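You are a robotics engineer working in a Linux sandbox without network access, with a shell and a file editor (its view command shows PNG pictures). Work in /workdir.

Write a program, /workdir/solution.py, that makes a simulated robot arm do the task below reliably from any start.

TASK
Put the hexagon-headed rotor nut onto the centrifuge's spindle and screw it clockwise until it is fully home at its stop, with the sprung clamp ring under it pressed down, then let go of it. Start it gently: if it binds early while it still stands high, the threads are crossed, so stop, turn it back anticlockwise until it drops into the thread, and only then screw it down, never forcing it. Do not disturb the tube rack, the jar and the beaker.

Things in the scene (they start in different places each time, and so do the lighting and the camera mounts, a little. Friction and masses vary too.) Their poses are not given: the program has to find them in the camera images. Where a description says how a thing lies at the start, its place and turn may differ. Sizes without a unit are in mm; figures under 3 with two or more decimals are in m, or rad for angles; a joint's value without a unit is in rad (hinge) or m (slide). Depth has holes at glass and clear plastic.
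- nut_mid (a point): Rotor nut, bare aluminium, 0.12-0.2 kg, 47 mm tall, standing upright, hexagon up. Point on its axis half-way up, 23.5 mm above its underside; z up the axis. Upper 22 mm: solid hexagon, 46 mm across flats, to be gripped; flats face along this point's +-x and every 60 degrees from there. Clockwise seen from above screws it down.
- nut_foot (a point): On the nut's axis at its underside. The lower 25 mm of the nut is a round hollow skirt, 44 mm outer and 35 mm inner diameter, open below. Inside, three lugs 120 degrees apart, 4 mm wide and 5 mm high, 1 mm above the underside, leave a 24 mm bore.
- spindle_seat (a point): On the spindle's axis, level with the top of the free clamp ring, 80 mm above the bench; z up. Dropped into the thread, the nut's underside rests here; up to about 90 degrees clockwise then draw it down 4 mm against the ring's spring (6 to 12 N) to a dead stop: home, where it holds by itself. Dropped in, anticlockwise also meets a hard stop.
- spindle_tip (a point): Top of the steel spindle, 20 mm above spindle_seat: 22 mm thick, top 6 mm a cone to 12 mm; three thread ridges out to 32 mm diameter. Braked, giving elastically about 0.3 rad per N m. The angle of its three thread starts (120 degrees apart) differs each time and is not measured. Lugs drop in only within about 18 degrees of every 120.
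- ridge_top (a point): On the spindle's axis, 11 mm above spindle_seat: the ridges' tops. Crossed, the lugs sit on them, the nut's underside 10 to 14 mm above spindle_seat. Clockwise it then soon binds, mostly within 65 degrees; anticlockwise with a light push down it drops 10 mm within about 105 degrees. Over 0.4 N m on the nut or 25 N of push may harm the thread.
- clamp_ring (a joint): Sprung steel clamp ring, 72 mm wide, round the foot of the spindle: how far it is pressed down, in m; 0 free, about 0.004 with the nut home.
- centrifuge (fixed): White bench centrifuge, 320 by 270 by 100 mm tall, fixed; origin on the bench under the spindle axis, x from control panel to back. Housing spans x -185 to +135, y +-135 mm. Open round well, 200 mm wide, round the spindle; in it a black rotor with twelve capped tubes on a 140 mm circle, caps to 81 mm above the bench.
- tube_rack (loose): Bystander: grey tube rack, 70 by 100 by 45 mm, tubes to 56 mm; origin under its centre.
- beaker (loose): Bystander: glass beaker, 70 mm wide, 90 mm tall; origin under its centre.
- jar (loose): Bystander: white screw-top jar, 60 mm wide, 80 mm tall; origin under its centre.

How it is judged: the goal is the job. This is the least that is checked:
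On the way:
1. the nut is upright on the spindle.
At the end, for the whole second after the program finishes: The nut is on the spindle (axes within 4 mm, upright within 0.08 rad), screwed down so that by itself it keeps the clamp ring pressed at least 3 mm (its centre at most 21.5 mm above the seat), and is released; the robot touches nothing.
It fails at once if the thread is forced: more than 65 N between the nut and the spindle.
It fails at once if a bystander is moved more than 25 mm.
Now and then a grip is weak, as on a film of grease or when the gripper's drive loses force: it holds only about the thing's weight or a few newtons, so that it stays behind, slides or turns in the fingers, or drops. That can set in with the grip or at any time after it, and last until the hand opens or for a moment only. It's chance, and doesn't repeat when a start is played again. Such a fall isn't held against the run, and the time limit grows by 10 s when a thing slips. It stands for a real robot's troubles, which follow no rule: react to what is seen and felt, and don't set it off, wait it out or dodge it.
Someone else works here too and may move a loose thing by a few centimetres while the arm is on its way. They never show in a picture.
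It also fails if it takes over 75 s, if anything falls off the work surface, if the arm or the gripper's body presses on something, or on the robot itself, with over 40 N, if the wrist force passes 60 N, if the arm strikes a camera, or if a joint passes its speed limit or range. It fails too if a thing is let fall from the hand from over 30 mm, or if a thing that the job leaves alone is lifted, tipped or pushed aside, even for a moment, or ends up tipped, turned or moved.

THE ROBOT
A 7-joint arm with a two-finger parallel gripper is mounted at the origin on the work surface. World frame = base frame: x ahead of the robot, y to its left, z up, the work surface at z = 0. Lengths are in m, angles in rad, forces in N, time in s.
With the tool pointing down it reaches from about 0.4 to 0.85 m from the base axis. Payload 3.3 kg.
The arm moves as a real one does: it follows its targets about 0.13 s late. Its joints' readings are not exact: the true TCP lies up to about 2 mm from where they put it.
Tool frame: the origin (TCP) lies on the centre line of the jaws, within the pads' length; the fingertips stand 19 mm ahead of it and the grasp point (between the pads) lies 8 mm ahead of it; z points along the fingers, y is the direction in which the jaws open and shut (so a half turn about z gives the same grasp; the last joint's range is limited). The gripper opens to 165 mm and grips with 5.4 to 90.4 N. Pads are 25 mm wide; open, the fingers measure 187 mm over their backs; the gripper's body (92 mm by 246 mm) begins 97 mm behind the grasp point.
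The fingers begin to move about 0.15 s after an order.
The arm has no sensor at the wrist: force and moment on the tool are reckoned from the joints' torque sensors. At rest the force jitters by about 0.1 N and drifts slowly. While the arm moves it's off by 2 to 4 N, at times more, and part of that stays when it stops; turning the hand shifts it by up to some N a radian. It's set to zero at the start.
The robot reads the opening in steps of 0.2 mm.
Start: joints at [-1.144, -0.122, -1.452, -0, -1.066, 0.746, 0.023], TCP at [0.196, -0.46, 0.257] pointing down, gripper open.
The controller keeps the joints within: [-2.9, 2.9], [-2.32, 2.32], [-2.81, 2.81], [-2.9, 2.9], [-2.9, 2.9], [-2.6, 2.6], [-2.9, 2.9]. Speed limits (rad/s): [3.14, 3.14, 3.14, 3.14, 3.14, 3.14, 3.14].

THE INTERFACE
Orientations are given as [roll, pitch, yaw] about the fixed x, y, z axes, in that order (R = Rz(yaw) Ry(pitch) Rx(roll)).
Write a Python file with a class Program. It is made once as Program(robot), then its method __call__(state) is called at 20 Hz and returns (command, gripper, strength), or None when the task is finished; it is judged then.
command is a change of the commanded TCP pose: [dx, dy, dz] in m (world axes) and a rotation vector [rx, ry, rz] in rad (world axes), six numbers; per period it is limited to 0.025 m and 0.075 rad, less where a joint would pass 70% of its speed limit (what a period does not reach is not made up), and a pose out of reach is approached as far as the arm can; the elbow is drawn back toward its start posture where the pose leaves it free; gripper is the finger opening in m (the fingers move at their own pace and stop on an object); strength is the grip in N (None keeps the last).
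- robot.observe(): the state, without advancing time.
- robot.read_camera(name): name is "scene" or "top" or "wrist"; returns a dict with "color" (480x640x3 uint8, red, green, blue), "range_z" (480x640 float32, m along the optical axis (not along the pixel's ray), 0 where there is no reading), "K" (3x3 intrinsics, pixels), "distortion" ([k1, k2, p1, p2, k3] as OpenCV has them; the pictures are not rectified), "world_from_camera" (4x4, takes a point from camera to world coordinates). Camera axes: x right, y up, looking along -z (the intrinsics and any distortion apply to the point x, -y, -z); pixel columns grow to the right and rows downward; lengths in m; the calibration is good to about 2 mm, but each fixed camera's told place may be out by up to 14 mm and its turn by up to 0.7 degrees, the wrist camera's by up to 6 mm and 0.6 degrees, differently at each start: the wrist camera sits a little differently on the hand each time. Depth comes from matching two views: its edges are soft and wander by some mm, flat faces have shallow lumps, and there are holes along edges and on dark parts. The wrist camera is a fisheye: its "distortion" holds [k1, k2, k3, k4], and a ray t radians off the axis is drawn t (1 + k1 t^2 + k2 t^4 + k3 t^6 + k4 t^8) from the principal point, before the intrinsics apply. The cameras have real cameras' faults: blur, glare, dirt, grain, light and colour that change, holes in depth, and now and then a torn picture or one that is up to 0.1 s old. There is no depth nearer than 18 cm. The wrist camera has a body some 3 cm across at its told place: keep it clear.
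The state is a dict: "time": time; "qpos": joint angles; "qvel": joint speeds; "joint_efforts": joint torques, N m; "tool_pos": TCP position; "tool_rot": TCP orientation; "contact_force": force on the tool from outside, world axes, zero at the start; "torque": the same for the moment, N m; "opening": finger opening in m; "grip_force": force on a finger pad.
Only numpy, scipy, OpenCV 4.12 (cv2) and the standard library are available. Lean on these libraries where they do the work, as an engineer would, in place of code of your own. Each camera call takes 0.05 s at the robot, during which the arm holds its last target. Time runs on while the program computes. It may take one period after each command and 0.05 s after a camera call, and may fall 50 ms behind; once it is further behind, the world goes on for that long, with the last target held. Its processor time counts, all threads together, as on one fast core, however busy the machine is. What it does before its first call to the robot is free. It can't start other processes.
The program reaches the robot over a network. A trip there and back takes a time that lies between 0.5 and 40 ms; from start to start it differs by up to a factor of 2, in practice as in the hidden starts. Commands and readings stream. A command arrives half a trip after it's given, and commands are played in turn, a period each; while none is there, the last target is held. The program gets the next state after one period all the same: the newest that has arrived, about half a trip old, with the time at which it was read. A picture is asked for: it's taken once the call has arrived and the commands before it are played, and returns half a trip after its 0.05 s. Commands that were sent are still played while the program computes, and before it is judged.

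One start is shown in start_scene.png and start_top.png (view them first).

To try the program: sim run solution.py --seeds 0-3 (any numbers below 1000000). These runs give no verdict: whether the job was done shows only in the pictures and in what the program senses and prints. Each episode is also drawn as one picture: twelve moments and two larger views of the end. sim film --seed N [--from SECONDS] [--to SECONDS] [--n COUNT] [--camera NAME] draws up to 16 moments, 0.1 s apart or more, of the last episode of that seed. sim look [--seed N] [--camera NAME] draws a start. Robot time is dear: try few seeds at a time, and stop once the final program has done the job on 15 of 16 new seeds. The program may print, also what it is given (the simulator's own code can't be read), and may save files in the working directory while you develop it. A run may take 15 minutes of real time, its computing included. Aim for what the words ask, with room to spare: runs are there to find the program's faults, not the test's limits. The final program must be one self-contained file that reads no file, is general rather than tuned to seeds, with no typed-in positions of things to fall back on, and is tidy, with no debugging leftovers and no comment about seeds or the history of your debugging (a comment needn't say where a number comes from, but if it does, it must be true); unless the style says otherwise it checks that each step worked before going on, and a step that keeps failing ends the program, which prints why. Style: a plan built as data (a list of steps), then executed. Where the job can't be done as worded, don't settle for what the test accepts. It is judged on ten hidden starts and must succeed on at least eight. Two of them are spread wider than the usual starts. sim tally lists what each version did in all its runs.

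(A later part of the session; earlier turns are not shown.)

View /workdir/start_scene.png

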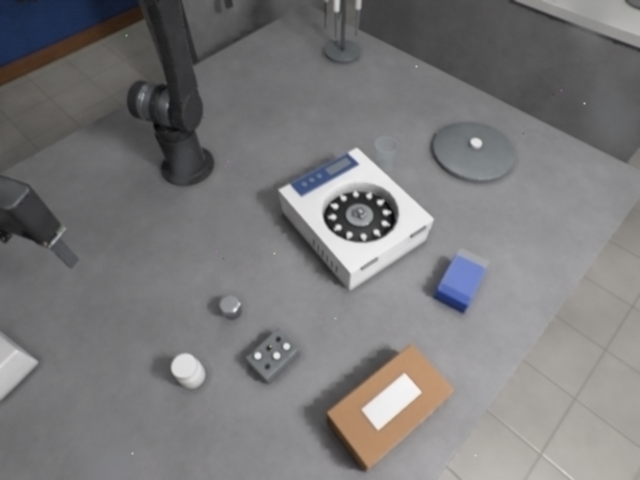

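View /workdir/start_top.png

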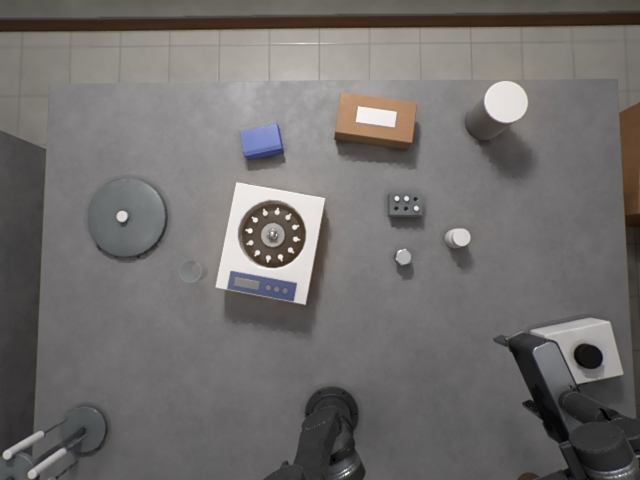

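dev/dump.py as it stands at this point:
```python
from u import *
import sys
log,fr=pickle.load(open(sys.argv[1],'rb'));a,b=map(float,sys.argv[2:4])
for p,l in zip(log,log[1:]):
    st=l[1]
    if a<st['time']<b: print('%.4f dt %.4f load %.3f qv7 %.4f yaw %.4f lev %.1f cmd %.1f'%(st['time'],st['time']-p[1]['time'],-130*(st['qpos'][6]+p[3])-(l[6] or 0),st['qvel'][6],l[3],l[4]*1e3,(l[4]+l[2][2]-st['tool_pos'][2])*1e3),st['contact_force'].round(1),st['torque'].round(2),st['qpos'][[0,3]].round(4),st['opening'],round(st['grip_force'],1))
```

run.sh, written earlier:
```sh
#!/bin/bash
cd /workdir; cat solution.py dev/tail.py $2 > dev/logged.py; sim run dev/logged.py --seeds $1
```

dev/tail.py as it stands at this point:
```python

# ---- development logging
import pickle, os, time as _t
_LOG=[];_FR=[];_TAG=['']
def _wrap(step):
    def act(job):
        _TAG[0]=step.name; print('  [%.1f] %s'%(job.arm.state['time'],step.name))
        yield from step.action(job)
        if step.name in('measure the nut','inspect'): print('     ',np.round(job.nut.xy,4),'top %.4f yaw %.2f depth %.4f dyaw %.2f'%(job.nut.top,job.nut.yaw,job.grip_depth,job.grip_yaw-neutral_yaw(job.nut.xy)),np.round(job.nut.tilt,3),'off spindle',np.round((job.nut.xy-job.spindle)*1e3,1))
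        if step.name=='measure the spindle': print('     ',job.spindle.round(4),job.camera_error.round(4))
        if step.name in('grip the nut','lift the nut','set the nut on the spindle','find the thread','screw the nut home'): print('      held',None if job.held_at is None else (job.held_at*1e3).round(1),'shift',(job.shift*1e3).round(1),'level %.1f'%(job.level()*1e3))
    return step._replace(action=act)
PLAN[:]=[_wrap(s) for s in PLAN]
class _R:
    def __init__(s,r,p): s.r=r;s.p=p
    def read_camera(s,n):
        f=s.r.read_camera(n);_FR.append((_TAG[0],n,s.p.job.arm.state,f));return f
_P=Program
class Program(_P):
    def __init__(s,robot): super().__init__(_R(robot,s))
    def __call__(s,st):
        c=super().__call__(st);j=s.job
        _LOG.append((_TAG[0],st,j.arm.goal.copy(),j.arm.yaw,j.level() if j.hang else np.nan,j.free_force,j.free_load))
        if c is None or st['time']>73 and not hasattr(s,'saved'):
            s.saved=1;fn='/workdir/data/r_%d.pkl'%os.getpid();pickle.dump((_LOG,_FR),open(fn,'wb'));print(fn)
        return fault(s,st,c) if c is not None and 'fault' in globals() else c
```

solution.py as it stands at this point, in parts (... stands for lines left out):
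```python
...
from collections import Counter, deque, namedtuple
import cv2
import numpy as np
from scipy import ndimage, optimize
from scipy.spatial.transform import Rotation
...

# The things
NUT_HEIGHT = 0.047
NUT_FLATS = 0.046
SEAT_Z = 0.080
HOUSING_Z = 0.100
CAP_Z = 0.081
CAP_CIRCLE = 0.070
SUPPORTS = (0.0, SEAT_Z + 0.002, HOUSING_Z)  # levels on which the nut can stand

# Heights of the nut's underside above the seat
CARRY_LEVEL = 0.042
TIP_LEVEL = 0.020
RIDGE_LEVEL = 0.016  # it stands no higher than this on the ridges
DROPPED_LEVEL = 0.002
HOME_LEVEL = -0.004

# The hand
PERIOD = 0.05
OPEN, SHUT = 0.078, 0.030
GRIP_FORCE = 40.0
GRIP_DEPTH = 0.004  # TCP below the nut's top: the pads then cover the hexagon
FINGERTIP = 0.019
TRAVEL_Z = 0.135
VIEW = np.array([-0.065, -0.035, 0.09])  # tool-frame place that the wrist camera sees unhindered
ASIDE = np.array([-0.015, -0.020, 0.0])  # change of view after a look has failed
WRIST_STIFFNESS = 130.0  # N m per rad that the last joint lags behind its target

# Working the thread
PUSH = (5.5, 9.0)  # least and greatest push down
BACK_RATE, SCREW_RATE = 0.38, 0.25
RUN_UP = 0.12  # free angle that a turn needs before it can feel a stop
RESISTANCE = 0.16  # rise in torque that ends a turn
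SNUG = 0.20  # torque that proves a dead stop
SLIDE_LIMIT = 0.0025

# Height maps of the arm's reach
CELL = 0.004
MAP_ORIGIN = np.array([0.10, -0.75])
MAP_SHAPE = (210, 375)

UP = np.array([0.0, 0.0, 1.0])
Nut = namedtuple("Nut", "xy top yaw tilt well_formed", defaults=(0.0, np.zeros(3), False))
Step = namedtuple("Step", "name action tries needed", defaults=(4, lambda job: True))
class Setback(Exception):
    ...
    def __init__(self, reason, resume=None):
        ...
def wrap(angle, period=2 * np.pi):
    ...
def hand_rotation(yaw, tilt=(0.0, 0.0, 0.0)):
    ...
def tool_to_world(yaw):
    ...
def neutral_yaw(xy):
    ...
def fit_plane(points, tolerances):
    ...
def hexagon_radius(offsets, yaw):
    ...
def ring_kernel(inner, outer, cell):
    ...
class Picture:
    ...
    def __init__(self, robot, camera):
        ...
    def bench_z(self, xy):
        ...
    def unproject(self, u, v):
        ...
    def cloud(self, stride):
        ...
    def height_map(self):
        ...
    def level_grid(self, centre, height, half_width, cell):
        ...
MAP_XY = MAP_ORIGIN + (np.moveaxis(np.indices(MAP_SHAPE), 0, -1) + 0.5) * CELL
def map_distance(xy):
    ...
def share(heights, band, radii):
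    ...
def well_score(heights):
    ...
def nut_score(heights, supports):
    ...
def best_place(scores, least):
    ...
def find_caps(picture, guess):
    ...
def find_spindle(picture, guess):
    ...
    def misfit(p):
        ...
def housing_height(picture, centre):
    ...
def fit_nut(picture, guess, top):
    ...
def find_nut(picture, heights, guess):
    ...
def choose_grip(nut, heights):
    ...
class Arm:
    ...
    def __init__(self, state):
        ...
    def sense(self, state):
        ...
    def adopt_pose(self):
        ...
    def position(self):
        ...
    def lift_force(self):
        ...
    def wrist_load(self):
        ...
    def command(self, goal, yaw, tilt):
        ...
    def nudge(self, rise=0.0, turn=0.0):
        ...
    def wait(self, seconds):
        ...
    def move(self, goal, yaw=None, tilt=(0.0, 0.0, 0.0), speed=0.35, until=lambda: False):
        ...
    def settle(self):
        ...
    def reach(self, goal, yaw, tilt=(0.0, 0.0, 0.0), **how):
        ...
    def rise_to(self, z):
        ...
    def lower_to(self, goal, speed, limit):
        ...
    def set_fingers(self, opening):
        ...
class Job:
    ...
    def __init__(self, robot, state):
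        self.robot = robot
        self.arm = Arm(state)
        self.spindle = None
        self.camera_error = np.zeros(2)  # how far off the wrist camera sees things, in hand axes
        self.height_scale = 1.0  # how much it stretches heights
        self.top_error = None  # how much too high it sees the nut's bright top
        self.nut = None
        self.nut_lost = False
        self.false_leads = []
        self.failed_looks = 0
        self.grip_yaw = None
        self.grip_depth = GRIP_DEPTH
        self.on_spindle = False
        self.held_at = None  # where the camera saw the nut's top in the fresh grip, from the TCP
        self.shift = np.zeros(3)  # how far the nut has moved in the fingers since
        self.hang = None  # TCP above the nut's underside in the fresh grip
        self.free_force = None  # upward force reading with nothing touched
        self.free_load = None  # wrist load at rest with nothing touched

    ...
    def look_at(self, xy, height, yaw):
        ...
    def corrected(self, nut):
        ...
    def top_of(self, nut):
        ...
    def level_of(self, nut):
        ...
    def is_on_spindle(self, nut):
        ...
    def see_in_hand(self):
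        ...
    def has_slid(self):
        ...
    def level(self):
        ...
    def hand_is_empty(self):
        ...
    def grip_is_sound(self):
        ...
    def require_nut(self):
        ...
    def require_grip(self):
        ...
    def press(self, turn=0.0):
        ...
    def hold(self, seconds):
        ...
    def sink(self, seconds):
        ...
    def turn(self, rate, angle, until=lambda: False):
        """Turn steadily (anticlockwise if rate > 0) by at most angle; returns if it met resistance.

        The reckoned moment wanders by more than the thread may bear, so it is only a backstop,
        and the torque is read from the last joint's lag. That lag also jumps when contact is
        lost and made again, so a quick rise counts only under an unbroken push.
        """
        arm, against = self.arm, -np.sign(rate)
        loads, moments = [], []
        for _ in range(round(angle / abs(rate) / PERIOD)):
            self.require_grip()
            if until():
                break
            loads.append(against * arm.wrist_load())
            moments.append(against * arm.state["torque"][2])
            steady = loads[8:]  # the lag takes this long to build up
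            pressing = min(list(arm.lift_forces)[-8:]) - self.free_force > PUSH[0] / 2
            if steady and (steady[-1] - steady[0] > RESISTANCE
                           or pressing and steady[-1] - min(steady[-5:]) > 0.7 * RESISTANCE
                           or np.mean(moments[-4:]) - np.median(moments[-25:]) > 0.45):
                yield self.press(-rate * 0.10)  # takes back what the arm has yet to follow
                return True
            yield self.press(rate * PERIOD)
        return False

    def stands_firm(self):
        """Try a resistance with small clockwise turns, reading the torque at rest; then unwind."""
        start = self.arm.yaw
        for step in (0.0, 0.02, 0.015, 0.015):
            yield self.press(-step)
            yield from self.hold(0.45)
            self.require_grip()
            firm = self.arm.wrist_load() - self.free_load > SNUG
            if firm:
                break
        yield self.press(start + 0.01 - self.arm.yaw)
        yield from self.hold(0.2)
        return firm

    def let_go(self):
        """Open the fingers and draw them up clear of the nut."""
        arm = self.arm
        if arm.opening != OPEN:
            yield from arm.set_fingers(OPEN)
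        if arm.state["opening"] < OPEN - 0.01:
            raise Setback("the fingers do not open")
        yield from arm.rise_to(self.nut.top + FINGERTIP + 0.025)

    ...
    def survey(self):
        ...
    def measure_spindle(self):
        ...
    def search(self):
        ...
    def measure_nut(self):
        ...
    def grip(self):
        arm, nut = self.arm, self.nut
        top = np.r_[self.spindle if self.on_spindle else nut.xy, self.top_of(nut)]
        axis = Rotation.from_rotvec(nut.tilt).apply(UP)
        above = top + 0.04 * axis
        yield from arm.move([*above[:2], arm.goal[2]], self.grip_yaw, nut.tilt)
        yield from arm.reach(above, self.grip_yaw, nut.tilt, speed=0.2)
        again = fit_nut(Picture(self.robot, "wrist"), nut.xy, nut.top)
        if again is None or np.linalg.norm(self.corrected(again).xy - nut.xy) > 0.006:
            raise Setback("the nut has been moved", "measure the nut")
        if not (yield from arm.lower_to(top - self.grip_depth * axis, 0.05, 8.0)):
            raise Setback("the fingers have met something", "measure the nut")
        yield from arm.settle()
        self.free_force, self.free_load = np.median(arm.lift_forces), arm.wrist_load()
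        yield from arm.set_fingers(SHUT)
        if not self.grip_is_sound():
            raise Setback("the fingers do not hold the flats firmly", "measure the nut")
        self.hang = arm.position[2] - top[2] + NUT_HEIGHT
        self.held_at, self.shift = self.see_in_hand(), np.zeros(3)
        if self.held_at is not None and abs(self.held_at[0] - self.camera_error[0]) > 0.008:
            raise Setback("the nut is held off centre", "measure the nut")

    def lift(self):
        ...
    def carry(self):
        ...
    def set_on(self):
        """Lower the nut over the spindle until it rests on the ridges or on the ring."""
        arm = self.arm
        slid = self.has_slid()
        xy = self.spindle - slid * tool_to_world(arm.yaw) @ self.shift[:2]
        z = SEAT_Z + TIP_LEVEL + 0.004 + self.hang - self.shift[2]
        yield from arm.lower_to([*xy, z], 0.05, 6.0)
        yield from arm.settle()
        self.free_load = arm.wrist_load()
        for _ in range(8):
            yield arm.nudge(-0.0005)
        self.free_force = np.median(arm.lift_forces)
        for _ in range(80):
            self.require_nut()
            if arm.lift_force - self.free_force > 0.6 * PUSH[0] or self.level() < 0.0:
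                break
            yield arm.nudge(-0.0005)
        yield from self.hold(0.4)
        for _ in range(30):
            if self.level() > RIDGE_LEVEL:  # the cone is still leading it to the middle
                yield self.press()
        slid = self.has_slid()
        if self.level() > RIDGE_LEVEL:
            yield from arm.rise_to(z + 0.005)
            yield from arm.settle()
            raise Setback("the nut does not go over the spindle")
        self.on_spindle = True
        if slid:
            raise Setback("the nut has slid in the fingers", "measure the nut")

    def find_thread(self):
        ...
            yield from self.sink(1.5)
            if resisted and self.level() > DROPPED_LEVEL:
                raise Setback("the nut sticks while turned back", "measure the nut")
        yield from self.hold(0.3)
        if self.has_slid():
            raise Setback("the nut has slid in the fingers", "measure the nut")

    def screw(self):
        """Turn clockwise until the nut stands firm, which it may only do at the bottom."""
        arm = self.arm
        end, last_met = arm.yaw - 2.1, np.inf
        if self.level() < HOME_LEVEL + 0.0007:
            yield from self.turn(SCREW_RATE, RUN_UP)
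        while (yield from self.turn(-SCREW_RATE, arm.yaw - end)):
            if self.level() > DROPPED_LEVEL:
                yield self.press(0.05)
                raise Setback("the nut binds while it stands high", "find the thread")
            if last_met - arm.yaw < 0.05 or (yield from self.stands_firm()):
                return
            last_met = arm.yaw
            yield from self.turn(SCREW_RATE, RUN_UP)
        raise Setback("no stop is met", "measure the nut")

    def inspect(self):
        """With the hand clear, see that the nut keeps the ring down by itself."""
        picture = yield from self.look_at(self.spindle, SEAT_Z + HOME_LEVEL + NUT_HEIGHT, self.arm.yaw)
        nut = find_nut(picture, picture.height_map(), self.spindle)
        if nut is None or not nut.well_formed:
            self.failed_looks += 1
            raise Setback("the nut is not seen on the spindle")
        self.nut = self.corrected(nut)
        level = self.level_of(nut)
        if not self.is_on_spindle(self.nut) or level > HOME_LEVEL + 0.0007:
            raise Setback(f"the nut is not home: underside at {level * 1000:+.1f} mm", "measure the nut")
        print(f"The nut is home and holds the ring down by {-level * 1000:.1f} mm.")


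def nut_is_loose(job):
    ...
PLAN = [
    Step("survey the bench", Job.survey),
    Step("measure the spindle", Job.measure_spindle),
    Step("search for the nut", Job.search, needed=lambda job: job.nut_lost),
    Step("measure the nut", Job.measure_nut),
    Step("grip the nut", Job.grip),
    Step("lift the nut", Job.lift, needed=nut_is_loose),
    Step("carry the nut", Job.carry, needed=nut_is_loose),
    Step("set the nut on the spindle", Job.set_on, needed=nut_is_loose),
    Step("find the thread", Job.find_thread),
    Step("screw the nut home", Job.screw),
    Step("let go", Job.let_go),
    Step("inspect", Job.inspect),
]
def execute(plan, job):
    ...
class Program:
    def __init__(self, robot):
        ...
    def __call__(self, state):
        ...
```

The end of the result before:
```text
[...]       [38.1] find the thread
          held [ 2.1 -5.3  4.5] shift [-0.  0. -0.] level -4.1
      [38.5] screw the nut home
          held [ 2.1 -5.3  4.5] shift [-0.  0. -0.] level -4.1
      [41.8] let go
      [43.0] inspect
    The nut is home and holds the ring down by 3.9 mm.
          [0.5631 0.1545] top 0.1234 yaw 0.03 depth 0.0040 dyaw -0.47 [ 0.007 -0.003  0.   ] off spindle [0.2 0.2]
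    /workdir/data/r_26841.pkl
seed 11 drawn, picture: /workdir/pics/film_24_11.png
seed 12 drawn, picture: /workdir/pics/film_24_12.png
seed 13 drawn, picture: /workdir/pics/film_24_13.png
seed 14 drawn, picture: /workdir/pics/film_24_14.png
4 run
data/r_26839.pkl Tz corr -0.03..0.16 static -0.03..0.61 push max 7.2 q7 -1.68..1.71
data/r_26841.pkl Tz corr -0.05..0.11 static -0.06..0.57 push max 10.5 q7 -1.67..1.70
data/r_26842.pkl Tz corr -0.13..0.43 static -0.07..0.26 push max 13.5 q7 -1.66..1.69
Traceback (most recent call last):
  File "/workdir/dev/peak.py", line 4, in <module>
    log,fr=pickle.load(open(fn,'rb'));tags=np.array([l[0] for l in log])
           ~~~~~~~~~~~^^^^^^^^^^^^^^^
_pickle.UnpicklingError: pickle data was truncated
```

```bash
cd /workdir; sim film --seed 13 --from 20.9 --to 22.4 --n 12; python3 dev/dump.py data/r_26839.pkl 44.8 47.1 | cut -c1-140; echo;  python3 dev/dump.py data/r_26841.pkl 38.4 42.0 | cut -c1-140
```

View /workdir/pics/film_24_13.png

```text
picture: /workdir/pics/part_0_13.png
44.8500 dt 0.0500 load 5.021 qv7 0.2493 yaw 2.1308 lev -4.1 cmd -5.3 [ 0.1 -0.8  7.4] [0.3  0.09 0.05] [0.1182 0.    ] 0.045901 40.0
44.9000 dt 0.0500 load 5.018 qv7 0.2494 yaw 2.1183 lev -4.1 cmd -5.3 [ 0.1 -1.1  6.8] [0.28 0.07 0.06] [ 0.1182 -0.    ] 0.045901 40.0
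44.9500 dt 0.0500 load 5.020 qv7 0.2497 yaw 2.1058 lev -4.1 cmd -5.3 [-0.1 -1.   7.3] [0.3  0.08 0.08] [0.1182 0.    ] 0.045901 40.0
45.0000 dt 0.0500 load 5.019 qv7 0.2495 yaw 2.0933 lev -4.1 cmd -5.3 [-0.3 -1.2  6.9] [0.29 0.05 0.08] [0.1182 0.    ] 0.045901 40.0
45.0500 dt 0.0500 load 5.016 qv7 0.2495 yaw 2.0808 lev -4.1 cmd -5.4 [-0.1 -0.3  7. ] [0.28 0.05 0.03] [0.1182 0.    ] 0.045901 40.0
45.1000 dt 0.0500 load 5.018 qv7 0.2494 yaw 2.0683 lev -4.1 cmd -5.4 [-0.5 -0.1  6.7] [0.24 0.04 0.05] [ 0.1182 -0.    ] 0.045901 40.0
45.1500 dt 0.0500 load 5.021 qv7 0.2500 yaw 2.0558 lev -4.1 cmd -5.4 [-1.3 -0.7  7.3] [0.28 0.04 0.1 ] [0.1182 0.    ] 0.045901 40.0
45.2000 dt 0.0500 load 5.021 qv7 0.2498 yaw 2.0433 lev -4.1 cmd -5.4 [-1.  -0.6  7.3] [0.28 0.05 0.08] [0.1182 0.    ] 0.045901 40.0
45.2500 dt 0.0500 load 5.020 qv7 0.2490 yaw 2.0308 lev -4.1 cmd -5.4 [-0.6 -1.1  8.1] [0.31 0.08 0.07] [ 0.1182 -0.    ] 0.045901 40.0
45.3000 dt 0.0500 load 5.023 qv7 0.2492 yaw 2.0183 lev -4.1 cmd -5.4 [-0.4 -0.6  6.7] [0.24 0.03 0.06] [ 0.1182 -0.    ] 0.045901 40.0
45.3500 dt 0.0500 load 5.019 qv7 0.2488 yaw 2.0058 lev -4.2 cmd -5.5 [-0.1 -1.6  6.9] [0.27 0.04 0.08] [0.1182 0.    ] 0.045901 40.0
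45.4000 dt 0.0500 load 5.018 qv7 0.2502 yaw 1.9933 lev -4.1 cmd -5.5 [-0.1 -0.4  7. ] [0.24 0.04 0.03] [ 0.1182 -0.    ] 0.045901 40.0
45.4500 dt 0.0500 load 5.019 qv7 0.2491 yaw 1.9808 lev -4.1 cmd -5.5 [-0.4 -1.3  7.4] [0.27 0.05 0.09] [ 0.1182 -0.    ] 0.045901 40.0
45.5000 dt 0.0500 load 5.022 qv7 0.2494 yaw 1.9683 lev -4.1 cmd -5.5 [-0.5 -1.5  7.4] [0.27 0.05 0.09] [ 0.1182 -0.    ] 0.045901 40.0
45.5500 dt 0.0500 load 5.024 qv7 0.2488 yaw 1.9558 lev -4.1 cmd -5.5 [-0.9 -1.3  8.6] [0.29 0.09 0.09] [ 0.1182 -0.    ] 0.045901 40.0
45.6000 dt 0.0500 load 5.022 qv7 0.2480 yaw 1.9433 lev -4.1 cmd -5.5 [-0.7 -1.1  8.1] [0.28 0.06 0.09] [0.1182 0.    ] 0.045901 40.0
45.6500 dt 0.0500 load 5.027 qv7 0.2504 yaw 1.9308 lev -4.1 cmd -5.5 [-0.5 -0.7  7.7] [0.27 0.05 0.05] [0.1182 0.    ] 0.045901 40.0
45.7000 dt 0.0500 load 5.022 qv7 0.2504 yaw 1.9183 lev -4.1 cmd -5.5 [-1.5 -1.2  7.8] [0.28 0.04 0.13] [0.1182 0.    ] 0.045901 40.0
45.7500 dt 0.0500 load 5.018 qv7 0.2490 yaw 1.9058 lev -4.1 cmd -5.5 [-1.5 -0.4  7.9] [0.26 0.04 0.08] [0.1182 0.    ] 0.045901 40.0
45.8000 dt 0.0500 load 5.026 qv7 0.2480 yaw 1.8933 lev -4.1 cmd -5.5 [-0.4  0.   8. ] [0.22 0.04 0.03] [ 0.1182 -0.    ] 0.045901 40.0
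45.8500 dt 0.0500 load 5.041 qv7 0.2478 yaw 1.8808 lev -4.1 cmd -5.5 [-0.1 -1.2  7.4] [0.09 0.02 0.06] [ 0.1181 -0.0001] 0.045901 40.0
45.9000 dt 0.0500 load 5.048 qv7 0.2466 yaw 1.8683 lev -4.1 cmd -5.5 [-0.  -0.7  8.1] [0.19 0.05 0.05] [ 0.118 -0.   ] 0.045901 40.0
45.9500 dt 0.0500 load 5.076 qv7 0.2439 yaw 1.8558 lev -4.1 cmd -5.5 [-0.9 -1.4  8.2] [0.25 0.05 0.13] [ 0.1178 -0.    ] 0.045901 40.0
46.0000 dt 0.0500 load 5.104 qv7 0.2450 yaw 1.8433 lev -4.1 cmd -5.5 [-0.7 -0.2  7.4] [ 0.16 -0.    0.13] [ 0.1179 -0.0001] 0.045901 40.0
46.0500 dt 0.0500 load 5.141 qv7 0.2444 yaw 1.8308 lev -4.2 cmd -5.5 [ 0.3 -0.3  7.5] [0.16 0.02 0.11] [ 0.1178 -0.    ] 0.045901 40.0
46.1000 dt 0.0500 load 5.173 qv7 0.2433 yaw 1.8558 lev -4.1 cmd -5.5 [-0.5 -0.7  8.8] [0.2  0.03 0.19] [ 0.1179 -0.    ] 0.045901 40.0
46.1500 dt 0.0500 load 0.340 qv7 0.2221 yaw 1.8558 lev -4.1 cmd -5.5 [-0.5 -0.8  8.7] [0.2  0.02 0.2 ] [ 0.1179 -0.0001] 0.045901 40.0
46.2000 dt 0.0500 load -0.328 qv7 0.0007 yaw 1.8558 lev -4.1 cmd -5.5 [-0.1 -1.4  7.7] [0.17 0.01 0.21] [ 0.1179 -0.    ] 0.045901 40.0
46.2500 dt 0.0500 load -0.111 qv7 -0.0544 yaw 1.8558 lev -4.1 cmd -5.5 [-0.3 -1.2  7.9] [0.17 0.01 0.15] [ 0.1179 -0.    ] 0.045901 40.0
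46.3000 dt 0.0500 load 0.202 qv7 -0.0408 yaw 1.8558 lev -4.1 cmd -5.5 [-0.4 -1.9  8. ] [ 0.16 -0.    0.17] [ 0.1179 -0.0001] 0.045901 40.0
46.3500 dt 0.0500 load 0.404 qv7 -0.0219 yaw 1.8558 lev -4.1 cmd -5.5 [-0.2 -1.7  8.1] [0.17 0.01 0.15] [ 0.1179 -0.0001] 0.045901 40.0
46.4000 dt 0.0500 load 0.512 qv7 -0.0112 yaw 1.8558 lev -4.2 cmd -5.5 [-0.1 -1.7  7.9] [0.16 0.01 0.15] [ 0.1179 -0.    ] 0.045901 40.0
46.4500 dt 0.0500 load 0.560 qv7 -0.0050 yaw 1.8558 lev -4.1 cmd -5.5 [ 0.1 -1.6  7.8] [0.15 0.01 0.14] [ 0.1179 -0.0001] 0.045901 40.0
46.5000 dt 0.0500 load 0.586 qv7 -0.0021 yaw 1.8558 lev -4.2 cmd -5.5 [ 0.2 -1.7  7.9] [0.15 0.01 0.14] [ 0.1179 -0.0001] 0.045901 40.0
46.5500 dt 0.0500 load 0.598 qv7 -0.0008 yaw 1.8558 lev -4.1 cmd -5.5 [ 0.2 -1.7  7.9] [0.16 0.02 0.14] [ 0.1179 -0.0001] 0.045901 40.0
46.6000 dt 0.0500 load 0.605 qv7 -0.0005 yaw 1.8558 lev -4.1 cmd -5.5 [ 0.2 -1.6  7.8] [0.17 0.02 0.14] [ 0.1179 -0.    ] 0.045901 40.0
46.6500 dt 0.0500 load 0.602 qv7 -0.0003 yaw 1.8658 lev -4.1 cmd -5.5 [ 0.2 -1.6  8. ] [0.16 0.02 0.13] [ 0.1178 -0.0001] 0.045901 40.0
46.7000 dt 0.0500 load -0.687 qv7 -0.0070 yaw 1.8658 lev -4.1 cmd -5.5 [ 0.2 -1.7  7.9] [0.16 0.01 0.13] [ 0.1179 -0.    ] 0.045901 40.0
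46.7500 dt 0.0500 load -0.438 qv7 -0.0690 yaw 1.8658 lev -4.1 cmd -5.5 [ 0.1 -1.2  8. ] [0.16 0.02 0.12] [ 0.1179 -0.0001] 0.045901 40.0
46.8000 dt 0.0500 load -0.009 qv7 -0.0567 yaw 1.8658 lev -4.1 cmd -5.5 [-0.4 -1.2  8.2] [0.18 0.02 0.13] [ 0.1179 -0.0001] 0.045901 40.0
46.8500 dt 0.0500 load 0.281 qv7 -0.0328 yaw 1.8658 lev -4.1 cmd -5.5 [-0.5 -1.   8.7] [0.18 0.04 0.14] [ 0.1179 -0.    ] 0.045901 40.0
46.9000 dt 0.0500 load 0.441 qv7 -0.0173 yaw 1.8658 lev -4.1 cmd -5.5 [-0.4 -0.9  8.8] [0.19 0.03 0.12] [ 0.1179 -0.0001] 0.045901 40.0
46.9500 dt 0.0500 load 0.512 qv7 -0.0076 yaw 1.8658 lev -4.1 cmd -5.5 [-0.5 -0.8  8.9] [0.18 0.03 0.12] [ 0.1179 -0.    ] 0.045901 40.0
47.0000 dt 0.0500 load 0.549 qv7 -0.0046 yaw 1.8658 lev -4.1 cmd -5.5 [-0.3 -1.1  8.8] [0.18 0.04 0.12] [ 0.1179 -0.0001] 0.045901 40.0
47.0500 dt 0.0500 load 0.565 qv7 -0.0021 yaw 1.8658 lev -4.1 cmd -5.5 [-0.5 -1.1  8.9] [0.2  0.05 0.12] [ 0.1179 -0.    ] 0.045901 40.0

38.4500 dt 0.0500 load 0.027 qv7 0.0000 yaw 2.9401 lev -4.0 cmd -6.2 [ 1.3 -0.6  6.5] [-0.14  0.03  0.13] [0.2865 0.    ] 0.045901 39.9
38.5000 dt 0.0500 load 0.029 qv7 0.0001 yaw 2.9526 lev -4.1 cmd -6.2 [ 1.2 -0.5  7.5] [-0.14  0.03  0.11] [0.2865 0.0001] 0.045901 39.9
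38.6167 dt 0.1167 load -1.598 qv7 0.0002 yaw 2.9651 lev -4.1 cmd -6.2 [ 1.1 -0.5  8.3] [-0.16  0.08  0.11] [0.2865 0.0001] 0.045901 39.9
38.6667 dt 0.0500 load -2.974 qv7 -0.0929 yaw 2.9776 lev -4.1 cmd -6.2 [ 1.1 -0.5  8.1] [-0.08  0.11  0.1 ] [0.2865 0.0001] 0.045901 39.9
38.7167 dt 0.0500 load -3.733 qv7 -0.1670 yaw 2.9901 lev -4.1 cmd -6.2 [ 0.3 -0.5  7.8] [0.07 0.07 0.01] [0.2866 0.0001] 0.045901 39.9
38.7667 dt 0.0500 load -4.122 qv7 -0.2076 yaw 3.0026 lev -4.1 cmd -6.2 [ 0.8 -1.1  6.6] [0.21 0.11 0.06] [0.2865 0.0001] 0.045901 39.9
38.8167 dt 0.0500 load -4.316 qv7 -0.2285 yaw 3.0151 lev -4.1 cmd -6.2 [ 0.6 -0.2  6.7] [0.14 0.1  0.04] [0.2866 0.0001] 0.045901 39.9
38.8667 dt 0.0500 load -4.402 qv7 -0.2391 yaw 3.0276 lev -4.1 cmd -6.2 [-0.4 -0.   7.5] [ 0.06  0.02 -0.07] [0.2866 0.0001] 0.045901 39.9
38.9167 dt 0.0500 load -4.453 qv7 -0.2438 yaw 3.0401 lev -4.1 cmd -6.2 [-0.7  0.7  7.6] [ 0.02  0.01 -0.09] [0.2866 0.0001] 0.045901 39.9
38.9667 dt 0.0500 load -4.472 qv7 -0.2469 yaw 3.0526 lev -4.1 cmd -6.2 [-0.2 -1.1  7.2] [ 0.13  0.04 -0.08] [0.2866 0.0001] 0.045901 39.9
39.0167 dt 0.0500 load -4.486 qv7 -0.2481 yaw 3.0651 lev -4.1 cmd -6.2 [-0.  -1.3  6.9] [ 0.16  0.04 -0.06] [0.2865 0.0001] 0.045901 39.9
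39.0667 dt 0.0500 load -4.490 qv7 -0.2488 yaw 3.0526 lev -4.1 cmd -6.2 [0.3 0.3 7.7] [ 0.02  0.04 -0.01] [0.2866 0.0001] 0.045901 39.9
39.1167 dt 0.0500 load -1.251 qv7 -0.2342 yaw 3.0401 lev -4.1 cmd -6.2 [0.2 0.4 7.9] [ 0.    0.04 -0.01] [0.2866 0.0001] 0.045901 39.9
39.1667 dt 0.0500 load 1.349 qv7 -0.0585 yaw 3.0276 lev -4.1 cmd -6.2 [0.2 1.  8.3] [-0.06  0.03  0.02] [0.2865 0.0001] 0.045901 39.9
39.2167 dt 0.0500 load 2.968 qv7 0.0144 yaw 3.0151 lev -4.1 cmd -6.2 [0.8 1.1 8.8] [-0.11  0.06  0.1 ] [0.2865 0.0001] 0.045901 39.9
39.2667 dt 0.0500 load 4.263 qv7 0.1637 yaw 3.0026 lev -4.1 cmd -6.2 [0.9 0.8 9. ] [-0.13  0.04  0.15] [0.2866 0.0001] 0.045901 39.9
39.3167 dt 0.0500 load 4.654 qv7 0.2100 yaw 2.9901 lev -4.1 cmd -6.2 [1.2 0.  8.8] [-0.08  0.04  0.14] [0.2865 0.0001] 0.045901 39.9
39.3667 dt 0.0500 load 4.834 qv7 0.2299 yaw 2.9776 lev -4.1 cmd -6.2 [ 0.5 -0.8  8.4] [-0.    0.03  0.08] [0.2865 0.0002] 0.045901 39.9
39.4167 dt 0.0500 load 4.924 qv7 0.2404 yaw 2.9651 lev -4.1 cmd -6.2 [0.5 0.5 7.9] [-0.02  0.03  0.1 ] [0.2866 0.0001] 0.045901 39.9
39.4667 dt 0.0500 load 4.968 qv7 0.2453 yaw 2.9526 lev -4.1 cmd -6.2 [0.8 0.9 8.2] [-0.07  0.04  0.13] [0.2866 0.0001] 0.045901 39.9
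39.5167 dt 0.0500 load 4.986 qv7 0.2469 yaw 2.9401 lev -4.1 cmd -6.2 [0.8 0.6 7.5] [0.01 0.05 0.14] [0.2866 0.0001] 0.045901 39.9
39.5667 dt 0.0500 load 4.995 qv7 0.2493 yaw 2.9276 lev -4.1 cmd -6.2 [1.7 0.5 7.6] [0.02 0.1  0.21] [0.2866 0.0001] 0.045901 39.9
39.6167 dt 0.0500 load 5.001 qv7 0.2486 yaw 2.9151 lev -4.1 cmd -6.2 [ 1.6 -0.4  7.1] [0.08 0.08 0.19] [0.2865 0.0001] 0.045901 39.9
39.6667 dt 0.0500 load 4.998 qv7 0.2499 yaw 2.9026 lev -4.1 cmd -6.2 [ 0.9 -0.2  8. ] [-0.01  0.04  0.13] [0.2865 0.0001] 0.045901 39.9
39.7167 dt 0.0500 load 5.008 qv7 0.2495 yaw 2.8901 lev -4.1 cmd -6.2 [ 1.3 -0.5  7.6] [0.05 0.07 0.16] [0.2866 0.0001] 0.045901 39.9
39.7667 dt 0.0500 load 5.005 qv7 0.2499 yaw 2.8776 lev -4.1 cmd -6.2 [ 0.9 -0.2  7.1] [0.09 0.06 0.13] [0.2866 0.0001] 0.045901 39.9
39.8167 dt 0.0500 load 5.010 qv7 0.2485 yaw 2.8651 lev -4.1 cmd -6.2 [0.5 0.4 6.8] [0.1  0.05 0.09] [0.2865 0.0001] 0.045901 39.9
39.8667 dt 0.0500 load 5.008 qv7 0.2492 yaw 2.8526 lev -4.1 cmd -6.2 [0.4 0.4 6.8] [0.09 0.04 0.08] [0.2866 0.0001] 0.045901 39.9
39.9167 dt 0.0500 load 5.007 qv7 0.2494 yaw 2.8401 lev -4.1 cmd -6.3 [0.1 0.5 5.8] [0.2  0.04 0.07] [0.2866 0.0001] 0.045901 39.9
39.9667 dt 0.0500 load 5.004 qv7 0.2493 yaw 2.8276 lev -4.1 cmd -6.3 [0.1 1.1 6.5] [0.11 0.03 0.05] [0.2866 0.0001] 0.045901 39.9
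40.0167 dt 0.0500 load 5.006 qv7 0.2503 yaw 2.8151 lev -4.1 cmd -6.3 [0.2 0.8 7.3] [0.04 0.03 0.05] [0.2865 0.0001] 0.045901 39.9
40.0667 dt 0.0500 load 5.003 qv7 0.2499 yaw 2.8026 lev -4.1 cmd -6.3 [-1.   0.4  7.7] [ 0.03 -0.02 -0.05] [0.2865 0.0001] 0.045901 39.9
40.1167 dt 0.0500 load 5.005 qv7 0.2493 yaw 2.7901 lev -4.1 cmd -6.3 [-0.3 -0.   7.7] [0.04 0.   0.  ] [0.2866 0.0001] 0.045901 39.9
40.1667 dt 0.0500 load 5.009 qv7 0.2488 yaw 2.7776 lev -4.1 cmd -6.3 [0.1 0.2 7.3] [0.05 0.04 0.06] [0.2866 0.0001] 0.045901 39.9
40.2167 dt 0.0500 load 5.008 qv7 0.2496 yaw 2.7651 lev -4.1 cmd -6.3 [-0.3  0.9  7. ] [0.07 0.03 0.02] [0.2866 0.0001] 0.045901 39.9
40.2667 dt 0.0500 load 5.015 qv7 0.2478 yaw 2.7526 lev -4.1 cmd -6.3 [0.1 0.6 7.5] [0.02 0.04 0.05] [0.2866 0.0001] 0.045901 39.9
40.3167 dt 0.0500 load 5.011 qv7 0.2490 yaw 2.7401 lev -4.1 cmd -6.3 [0.4 1.4 7.8] [-0.03  0.05  0.08] [0.2865 0.0001] 0.045901 39.9
40.3667 dt 0.0500 load 5.013 qv7 0.2503 yaw 2.7276 lev -4.1 cmd -6.3 [1.2 1.6 7.4] [-0.    0.08  0.15] [0.2865 0.0001] 0.045901 39.9
40.4167 dt 0.0500 load 5.012 qv7 0.2490 yaw 2.7151 lev -4.1 cmd -6.3 [0.9 0.9 6.9] [0.07 0.07 0.11] [0.2866 0.0001] 0.045901 39.9
40.4667 dt 0.0500 load 5.010 qv7 0.2502 yaw 2.7026 lev -4.1 cmd -6.3 [0.8 0.9 7.4] [0.04 0.06 0.11] [0.2866 0.0001] 0.045901 39.9
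40.5167 dt 0.0500 load 5.016 qv7 0.2497 yaw 2.6901 lev -4.1 cmd -6.3 [0.5 0.1 6.8] [0.13 0.04 0.08] [0.2865 0.0001] 0.045901 39.9
40.5667 dt 0.0500 load 5.010 qv7 0.2497 yaw 2.6776 lev -4.1 cmd -6.3 [0.3 0.  7.3] [0.08 0.04 0.05] [0.2866 0.0001] 0.045901 39.9
40.6167 dt 0.0500 load 5.015 qv7 0.2494 yaw 2.6651 lev -4.1 cmd -6.3 [-0.3 -0.6  6.9] [0.16 0.02 0.01] [0.2865 0.0001] 0.045901 39.9
40.6667 dt 0.0500 load 5.007 qv7 0.2490 yaw 2.6526 lev -4.1 cmd -6.3 [ 0.6 -0.5  7.8] [0.08 0.07 0.1 ] [0.2866 0.0001] 0.045901 39.9
40.7167 dt 0.0500 load 5.016 qv7 0.2483 yaw 2.6401 lev -4.1 cmd -6.3 [0.7 0.  7.4] [0.06 0.07 0.1 ] [0.2866 0.0001] 0.045901 39.9
40.7667 dt 0.0500 load 5.031 qv7 0.2471 yaw 2.6276 lev -4.1 cmd -6.3 [0.5 0.2 7.3] [-0.1   0.02  0.07] [0.2865 0.    ] 0.045901 39.9
40.8167 dt 0.0500 load 5.050 qv7 0.2448 yaw 2.6151 lev -4.1 cmd -6.3 [0.5 0.7 7.1] [-0.22 -0.01  0.07] [0.2865 0.    ] 0.045901 39.9
40.8667 dt 0.0500 load 5.078 qv7 0.2449 yaw 2.6026 lev -4.1 cmd -6.3 [ 1.6 -0.1  7.3] [-0.27  0.04  0.21] [ 0.2865 -0.    ] 0.045901 39.9
40.9167 dt 0.0500 load 5.112 qv7 0.2441 yaw 2.5901 lev -4.1 cmd -6.3 [ 0.9 -0.8  7.3] [-0.26  0.01  0.19] [0.2865 0.    ] 0.045901 39.9
40.9667 dt 0.0500 load 5.141 qv7 0.2443 yaw 2.6151 lev -4.1 cmd -6.3 [ 0.4 -0.   8. ] [-0.36 -0.    0.15] [ 0.2865 -0.    ] 0.045901 39.9
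41.0167 dt 0.0500 load 0.311 qv7 0.2230 yaw 2.6151 lev -4.1 cmd -6.3 [1.2 0.4 7.7] [-0.37  0.01  0.21] [ 0.2865 -0.    ] 0.045901 39.9
41.0667 dt 0.0500 load -0.349 qv7 -0.0003 yaw 2.6151 lev -4.1 cmd -6.3 [ 0.6 -0.2  7.9] [-0.36  0.01  0.18] [ 0.2865 -0.    ] 0.045901 39.9
41.1167 dt 0.0500 load -0.157 qv7 -0.0547 yaw 2.6151 lev -4.1 cmd -6.3 [ 0.7 -0.3  7.5] [-0.3  -0.02  0.13] [0.2865 0.    ] 0.045901 39.9
41.1667 dt 0.0500 load 0.167 qv7 -0.0406 yaw 2.6151 lev -4.1 cmd -6.3 [ 1.1 -0.4  7.4] [-0.28  0.    0.16] [ 0.2865 -0.    ] 0.045901 39.9
41.2167 dt 0.0500 load 0.372 qv7 -0.0212 yaw 2.6151 lev -4.1 cmd -6.3 [ 1.2 -0.7  7.1] [-0.25 -0.01  0.18] [ 0.2865 -0.    ] 0.045901 39.9
41.2667 dt 0.0500 load 0.471 qv7 -0.0108 yaw 2.6151 lev -4.1 cmd -6.3 [ 1.2 -1.   7. ] [-0.23 -0.02  0.17] [ 0.2865 -0.    ] 0.045901 39.9
41.3167 dt 0.0500 load 0.527 qv7 -0.0051 yaw 2.6151 lev -4.1 cmd -6.3 [ 0.9 -0.7  6.9] [-0.24 -0.02  0.14] [ 0.2865 -0.    ] 0.045901 39.9
41.3667 dt 0.0500 load 0.552 qv7 -0.0033 yaw 2.6151 lev -4.1 cmd -6.3 [ 0.9 -0.7  6.8] [-0.21 -0.03  0.14] [ 0.2865 -0.    ] 0.045901 39.9
41.4167 dt 0.0500 load 0.556 qv7 -0.0011 yaw 2.6151 lev -4.1 cmd -6.3 [ 0.9 -0.8  6.8] [-0.21 -0.04  0.14] [0.2865 0.    ] 0.045901 39.9
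41.4667 dt 0.0500 load 0.562 qv7 0.0003 yaw 2.6151 lev -4.1 cmd -6.3 [ 0.9 -0.7  6.7] [-0.22 -0.03  0.14] [0.2865 0.    ] 0.045901 39.9
41.5167 dt 0.0500 load 0.567 qv7 0.0003 yaw 2.6251 lev -4.1 cmd -6.3 [ 0.9 -0.7  6.7] [-0.2  -0.03  0.14] [ 0.2864 -0.    ] 0.045901 39.9
41.5667 dt 0.0500 load -0.720 qv7 -0.0057 yaw 2.6251 lev -4.1 cmd -6.3 [ 1.  -0.7  6.7] [-0.21 -0.03  0.15] [0.2865 0.    ] 0.045901 39.9
41.6167 dt 0.0500 load -0.481 qv7 -0.0682 yaw 2.6251 lev -4.1 cmd -6.3 [ 1.1 -1.   7.3] [-0.24 -0.02  0.15] [0.2865 0.    ] 0.045901 39.9
41.6667 dt 0.0500 load -0.051 qv7 -0.0566 yaw 2.6251 lev -4.1 cmd -6.3 [ 1.2 -1.3  7.1] [-0.2  -0.01  0.17] [ 0.2865 -0.    ] 0.045901 39.9
41.7167 dt 0.0500 load 0.247 qv7 -0.0324 yaw 2.6251 lev -4.1 cmd -6.3 [ 0.9 -1.7  7.1] [-0.18 -0.03  0.14] [ 0.2865 -0.    ] 0.045901 39.9
41.7667 dt 0.0500 load 0.397 qv7 -0.0166 yaw 2.6251 lev -4.1 cmd -6.3 [ 0.6 -1.3  7.5] [-0.24 -0.03  0.1 ] [ 0.2865 -0.    ] 0.045901 39.9
41.8167 dt 0.0500 load 0.477 qv7 -0.0085 yaw 2.6251 lev -4.1 cmd -6.3 [ 0.6 -1.3  7.6] [-0.24 -0.04  0.1 ] [ 0.2865 -0.    ] 0.045901 39.9
41.8667 dt 0.0500 load 0.518 qv7 -0.0039 yaw 2.6251 lev -4.1 cmd -6.3 [ 0.6 -1.3  7.5] [-0.24 -0.04  0.11] [ 0.2865 -0.    ] 0.045901 39.9
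41.9167 dt 0.0500 load 0.536 qv7 -0.0012 yaw 2.6251 lev -4.1 cmd -6.3 [ 0.6 -1.4  7.5] [-0.22 -0.03  0.1 ] [0.2865 0.    ] 0.045901 39.9
41.9667 dt 0.0500 load 0.350 qv7 0.0600 yaw 2.6251 lev -4.5 cmd -6.3 [ 0.4  0.5 -0.2] [0.05 0.02 0.02] [0.2866 0.0001] 0.048856 0.0
```

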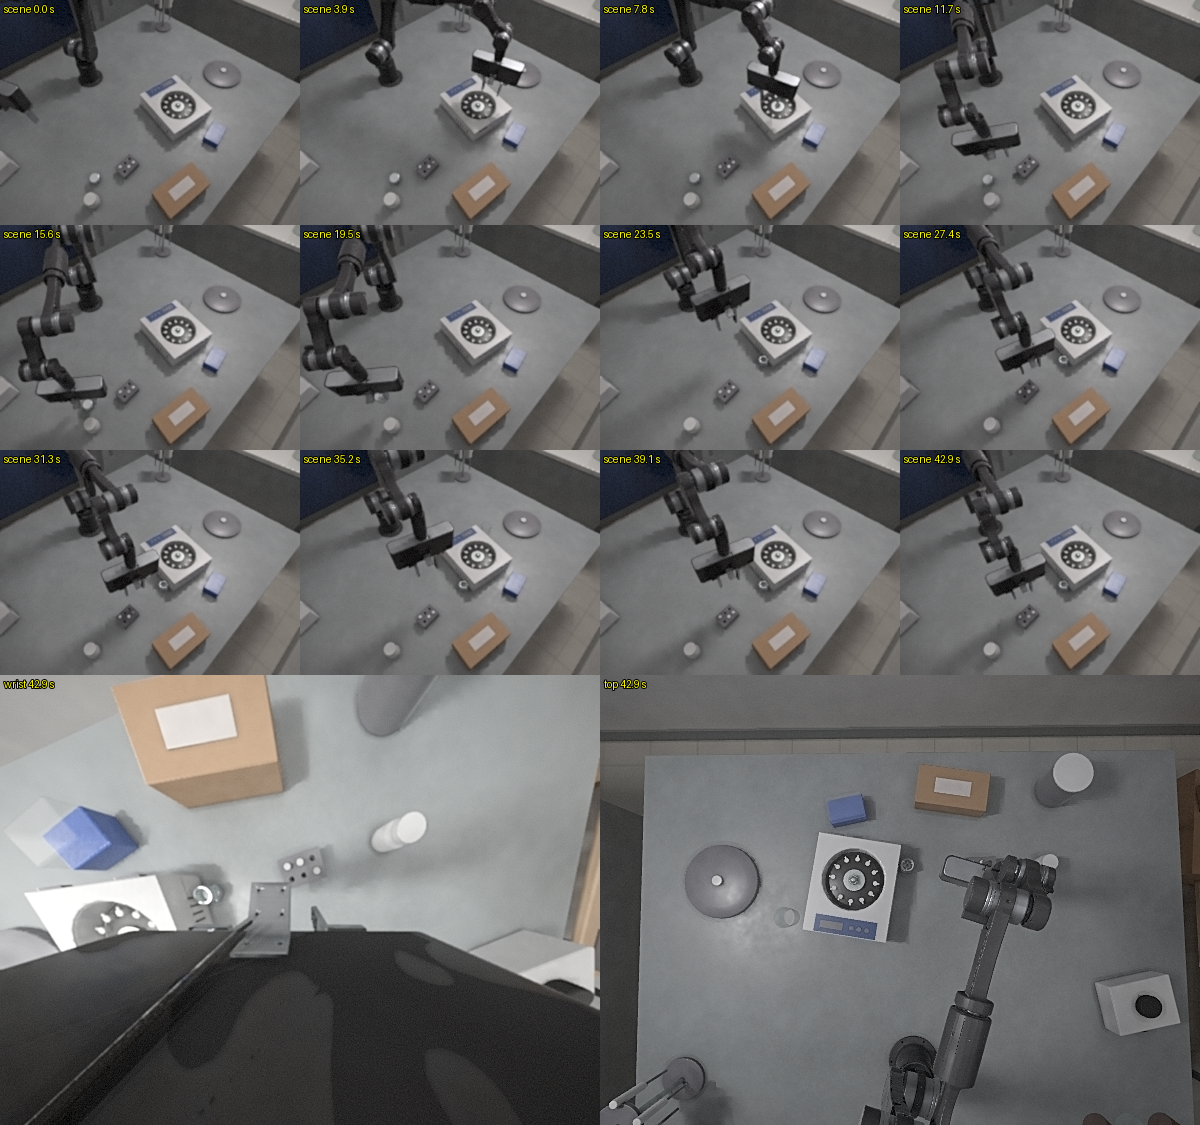

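```bash
cd /workdir; python3 - <<'E'
s=open('solution.py').read()
def rep(a,b,n=1):
    global s
    assert s.count(a)==n,(a,s.count(a)); s=s.replace(a,b)
def between(a,b,new):
    global s
    i=s.index(a);j=s.index(b,i);s=s[:i]+new+s[j:]
between("    def stands_firm","    def let_go",'''    def stands_firm(self):
        """Whether a further small clockwise turn only winds up the spindle; then unwind it."""
        probe = 0.02
        yield from self.hold(0.15)
        loads = []
        for step in (0.012, probe):  # the first step takes up friction and play
            yield self.press(-step)
            yield from self.hold(0.5)
            self.require_grip()
            loads.append(self.arm.wrist_load())
        yield self.press(0.04)
        yield from self.hold(0.2)
        return loads[1] - loads[0] > 0.4 * probe * SPINDLE_STIFFNESS

''')
rep("SNUG = 0.20  # torque that proves a dead stop\n","")
rep("CAP_CIRCLE = 0.070\n","CAP_CIRCLE = 0.070\nSPINDLE_STIFFNESS = 1 / 0.3  # N m per rad\n")
rep("        self.free_load = None  # wrist load at rest with nothing touched\n","")
rep("self.free_force, self.free_load = np.median(arm.lift_forces), arm.wrist_load()","self.free_force = np.median(arm.lift_forces)")
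rep("        self.free_load = arm.wrist_load()\n","")
rep("min(list(arm.lift_forces)[-8:])","min(arm.lift_forces)")
rep("min(steady[-5:]) > 0.7 * RESISTANCE","min(steady[-7:]) > 0.75 * RESISTANCE")
between("    def screw(","    def inspect",'''    def screw(self):
        """Turn clockwise until the nut stands firm, which it may only do at the bottom."""
        arm = self.arm
        end, met_at = arm.yaw - 2.1, np.inf
        for _ in range(6):
            if self.level() < NEARLY_HOME:
                yield from self.turn(SCREW_RATE, RUN_UP)
            if not (yield from self.turn(-SCREW_RATE, arm.yaw - end)):
                break
            if self.level() > DROPPED_LEVEL:
                yield self.press(0.05)
                raise Setback("the nut binds while it stands high", "find the thread")
            met_again = self.level() < NEARLY_HOME and abs(met_at - arm.yaw) < 0.05
            met_at = arm.yaw
            if met_again or (yield from self.stands_firm()):
                return
        raise Setback("no stop is met", "measure the nut")

''')
rep("HOME_LEVEL = -0.004\n","NEARLY_HOME = -0.0033\nHOME_LEVEL = -0.004\n")
rep("level > HOME_LEVEL + 0.0007","level > NEARLY_HOME")
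open('solution.py','w').write(s)
t=open('dev/tail.py').read()
t=t.replace("j.free_load","0.0").replace("pickle.dump((_LOG,_FR)","pickle.dump((_LOG,_FR[:4]+_FR[4:][-14:])")
t=t.replace("class _R:","""_sf=Job.stands_firm
def _sf2(self):
    n=len(_LOG);r=yield from _sf(self);L=[-130*(l[1]['qpos'][6]+p[3]) for p,l in zip(_LOG[n-1:],_LOG[n:])]
    print('      firm',r,'rise %.3f'%(L[25]-L[14]),'level %.1f'%(self.level()*1e3));return r
Job.stands_firm=_sf2
class _R:""")
open('dev/tail.py','w').write(t)
E
rm data/r_*; dev/run.sh 20-27 | grep -v '^ *\['| grep -v drawn
```

```text
seed 20: ran (38.08 s, 0.21 s of it while the program computed)
  peaks (forces smoothed over 0.04 s; joint_speed as a share of its limit): {'wrist_N': 8.88, 'joint_speed': 0.45}; upsets: ['nut was moved 26 mm at 1.5 s']
  printed:
          held [  3.7 -11.5   6.1] shift [0. 0. 0.] level -80.0
          held [  3.7 -11.5   6.1] shift [ 0.2 -0.   0. ] level 41.8
          held [  3.7 -11.5   6.1] shift [-2.7  0.   0.1] level 10.0
          held [  3.7 -11.5   6.1] shift [-2.4  0.  -0. ] level -0.9
          firm True rise 0.054 level -4.0
          held [  3.7 -11.5   6.1] shift [-2.4  0.  -0. ] level -4.0
    The nut is home and holds the ring down by 3.8 mm.
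    /workdir/data/r_1997.pkl
seed 21: ran (40.39 s, 0.19 s of it while the program computed)
  peaks (forces smoothed over 0.04 s; joint_speed as a share of its limit): {'wrist_N': 8.11, 'joint_speed': 0.44}
  printed:
          held [-0.8 -3.6  3.7] shift [0. 0. 0.] level -80.0
          held [-0.8 -3.6  3.7] shift [ 2.1 -0.  -0. ] level 42.2
          held [-0.8 -3.6  3.7] shift [ 0.5 -0.   0. ] level 9.8
          held [-0.8 -3.6  3.7] shift [ 2.1 -0.   0. ] level -1.3
          firm True rise 0.054 level -4.0
          held [-0.8 -3.6  3.7] shift [ 2.1 -0.   0. ] level -4.0
    The nut is home and holds the ring down by 3.9 mm.
    /workdir/data/r_2002.pkl
seed 22: ran (38.77 s, 0.19 s of it while the program computed)
  peaks (forces smoothed over 0.04 s; joint_speed as a share of its limit): {'wrist_N': 7.7, 'joint_speed': 0.44}
  printed:
          held [ 2.1 -5.1  0.1] shift [0. 0. 0.] level -80.0
          held [ 2.1 -5.1  0.1] shift [-0.3  0.  -0. ] level 42.1
          held [ 2.1 -5.1  0.1] shift [ 3.4 -0.  -0.1] level 13.1
          held [ 2.1 -5.1  0.1] shift [-0.6  0.  -0. ] level -1.3
          firm True rise 0.047 level -4.0
          held [ 2.1 -5.1  0.1] shift [-0.6  0.  -0. ] level -4.0
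    The nut is home and holds the ring down by 4.0 mm.
    /workdir/data/r_1999.pkl
seed 23: ran (38.92 s, 0.22 s of it while the program computed)
  peaks (forces smoothed over 0.04 s; joint_speed as a share of its limit): {'wrist_N': 9.21, 'joint_speed': 0.44}; upsets: ['nut was moved 27 mm at 1.5 s']
  printed:
          held [ 0.4 -3.2  9.2] shift [0. 0. 0.] level -80.0
          held [ 0.4 -3.2  9.2] shift [-0.4  0.  -0. ] level 42.1
          held [ 0.4 -3.2  9.2] shift [-0.3  0.   0.1] level 10.0
          held [ 0.4 -3.2  9.2] shift [-0.3  0.  -0.2] level -2.1
          firm True rise 0.044 level -4.1
          held [ 0.4 -3.2  9.2] shift [-0.3  0.  -0.2] level -4.1
    The nut is home and holds the ring down by 3.9 mm.
    /workdir/data/r_2001.pkl
seed 24: ran (46.52 s, 0.16 s of it while the program computed)
  peaks (forces smoothed over 0.04 s; joint_speed as a share of its limit): {'wrist_N': 8.1, 'joint_speed': 0.44}; upsets: ['nut was moved 35 mm at 1.3 s']
  printed:
          held [-5.4  2.6  0.8] shift [0. 0. 0.] level -80.0
          held [-5.4  2.6  0.8] shift [ 0.7 -0.   0.1] level 42.3
          held [-5.4  2.6  0.8] shift [ 0.6 -0.  -0.1] level 13.0
    24.5 s, find the thread: the nut sticks while turned back
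          held [-5.7  1.6  0.9] shift [0. 0. 0.] level 9.9
          held [-5.7  1.6  0.9] shift [ 0.4 -0.  -0. ] level -1.4
          firm True rise 0.055 level -4.2
          held [-5.7  1.6  0.9] shift [ 0.4 -0.  -0. ] level -4.2
    The nut is home and holds the ring down by 4.1 mm.
    /workdir/data/r_4672.pkl
seed 25: ran (42.45 s, 0.17 s of it while the program computed)
  peaks (forces smoothed over 0.04 s; joint_speed as a share of its limit): {'wrist_N': 9.74, 'joint_speed': 0.45}
  printed:
          held [3.  0.7 2.8] shift [0. 0. 0.] level -80.0
          held [3.  0.7 2.8] shift [-0.2  0.   0.2] level 42.0
    22.6 s, set the nut on the spindle: the nut has slid in the fingers
          held [ 4.5 -7.4  2.8] shift [0. 0. 0.] level 9.9
          held [ 4.5 -7.4  2.8] shift [-1.  0. -0.] level -1.2
          firm True rise 0.056 level -4.2
          held [ 4.5 -7.4  2.8] shift [-1.  0. -0.] level -4.2
    The nut is home and holds the ring down by 4.0 mm.
    /workdir/data/r_4776.pkl
seed 26: ran (35.04 s, 0.18 s of it while the program computed)
  peaks (forces smoothed over 0.04 s; joint_speed as a share of its limit): {'wrist_N': 8.34, 'joint_speed': 0.45}
  printed:
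          held [ 5.  -1.8  5.5] shift [0. 0. 0.] level -80.0
          held [ 5.  -1.8  5.5] shift [-0.4 -0.  -0.1] level 41.6
          held [ 5.  -1.8  5.5] shift [-0.4  0.  -0.1] level 9.6
          held [ 5.  -1.8  5.5] shift [-0.1  0.  -0.1] level -1.0
          firm True rise 0.056 level -4.0
          held [ 5.  -1.8  5.5] shift [-0.1  0.  -0.1] level -4.0
    The nut is home and holds the ring down by 4.0 mm.
    /workdir/data/r_4956.pkl
seed 27: ran (39.39 s, 0.18 s of it while the program computed)
  peaks (forces smoothed over 0.04 s; joint_speed as a share of its limit): {'wrist_N': 7.64, 'joint_speed': 0.44}; upsets: ['nut was moved 32 mm at 1.8 s']
  printed:
          held [  3.1 -15.1   1.4] shift [0. 0. 0.] level -80.0
          held [  3.1 -15.1   1.4] shift [-0.4  0.  -0.1] level 42.1
          held [  3.1 -15.1   1.4] shift [-0.7  0.   0. ] level 13.4
          held [  3.1 -15.1   1.4] shift [-0.2 -0.  -0.1] level -1.5
          firm True rise 0.055 level -4.1
          held [  3.1 -15.1   1.4] shift [-0.2 -0.  -0.1] level -4.1
    The nut is home and holds the ring down by 3.8 mm.
    /workdir/data/r_4989.pkl
8 run
```

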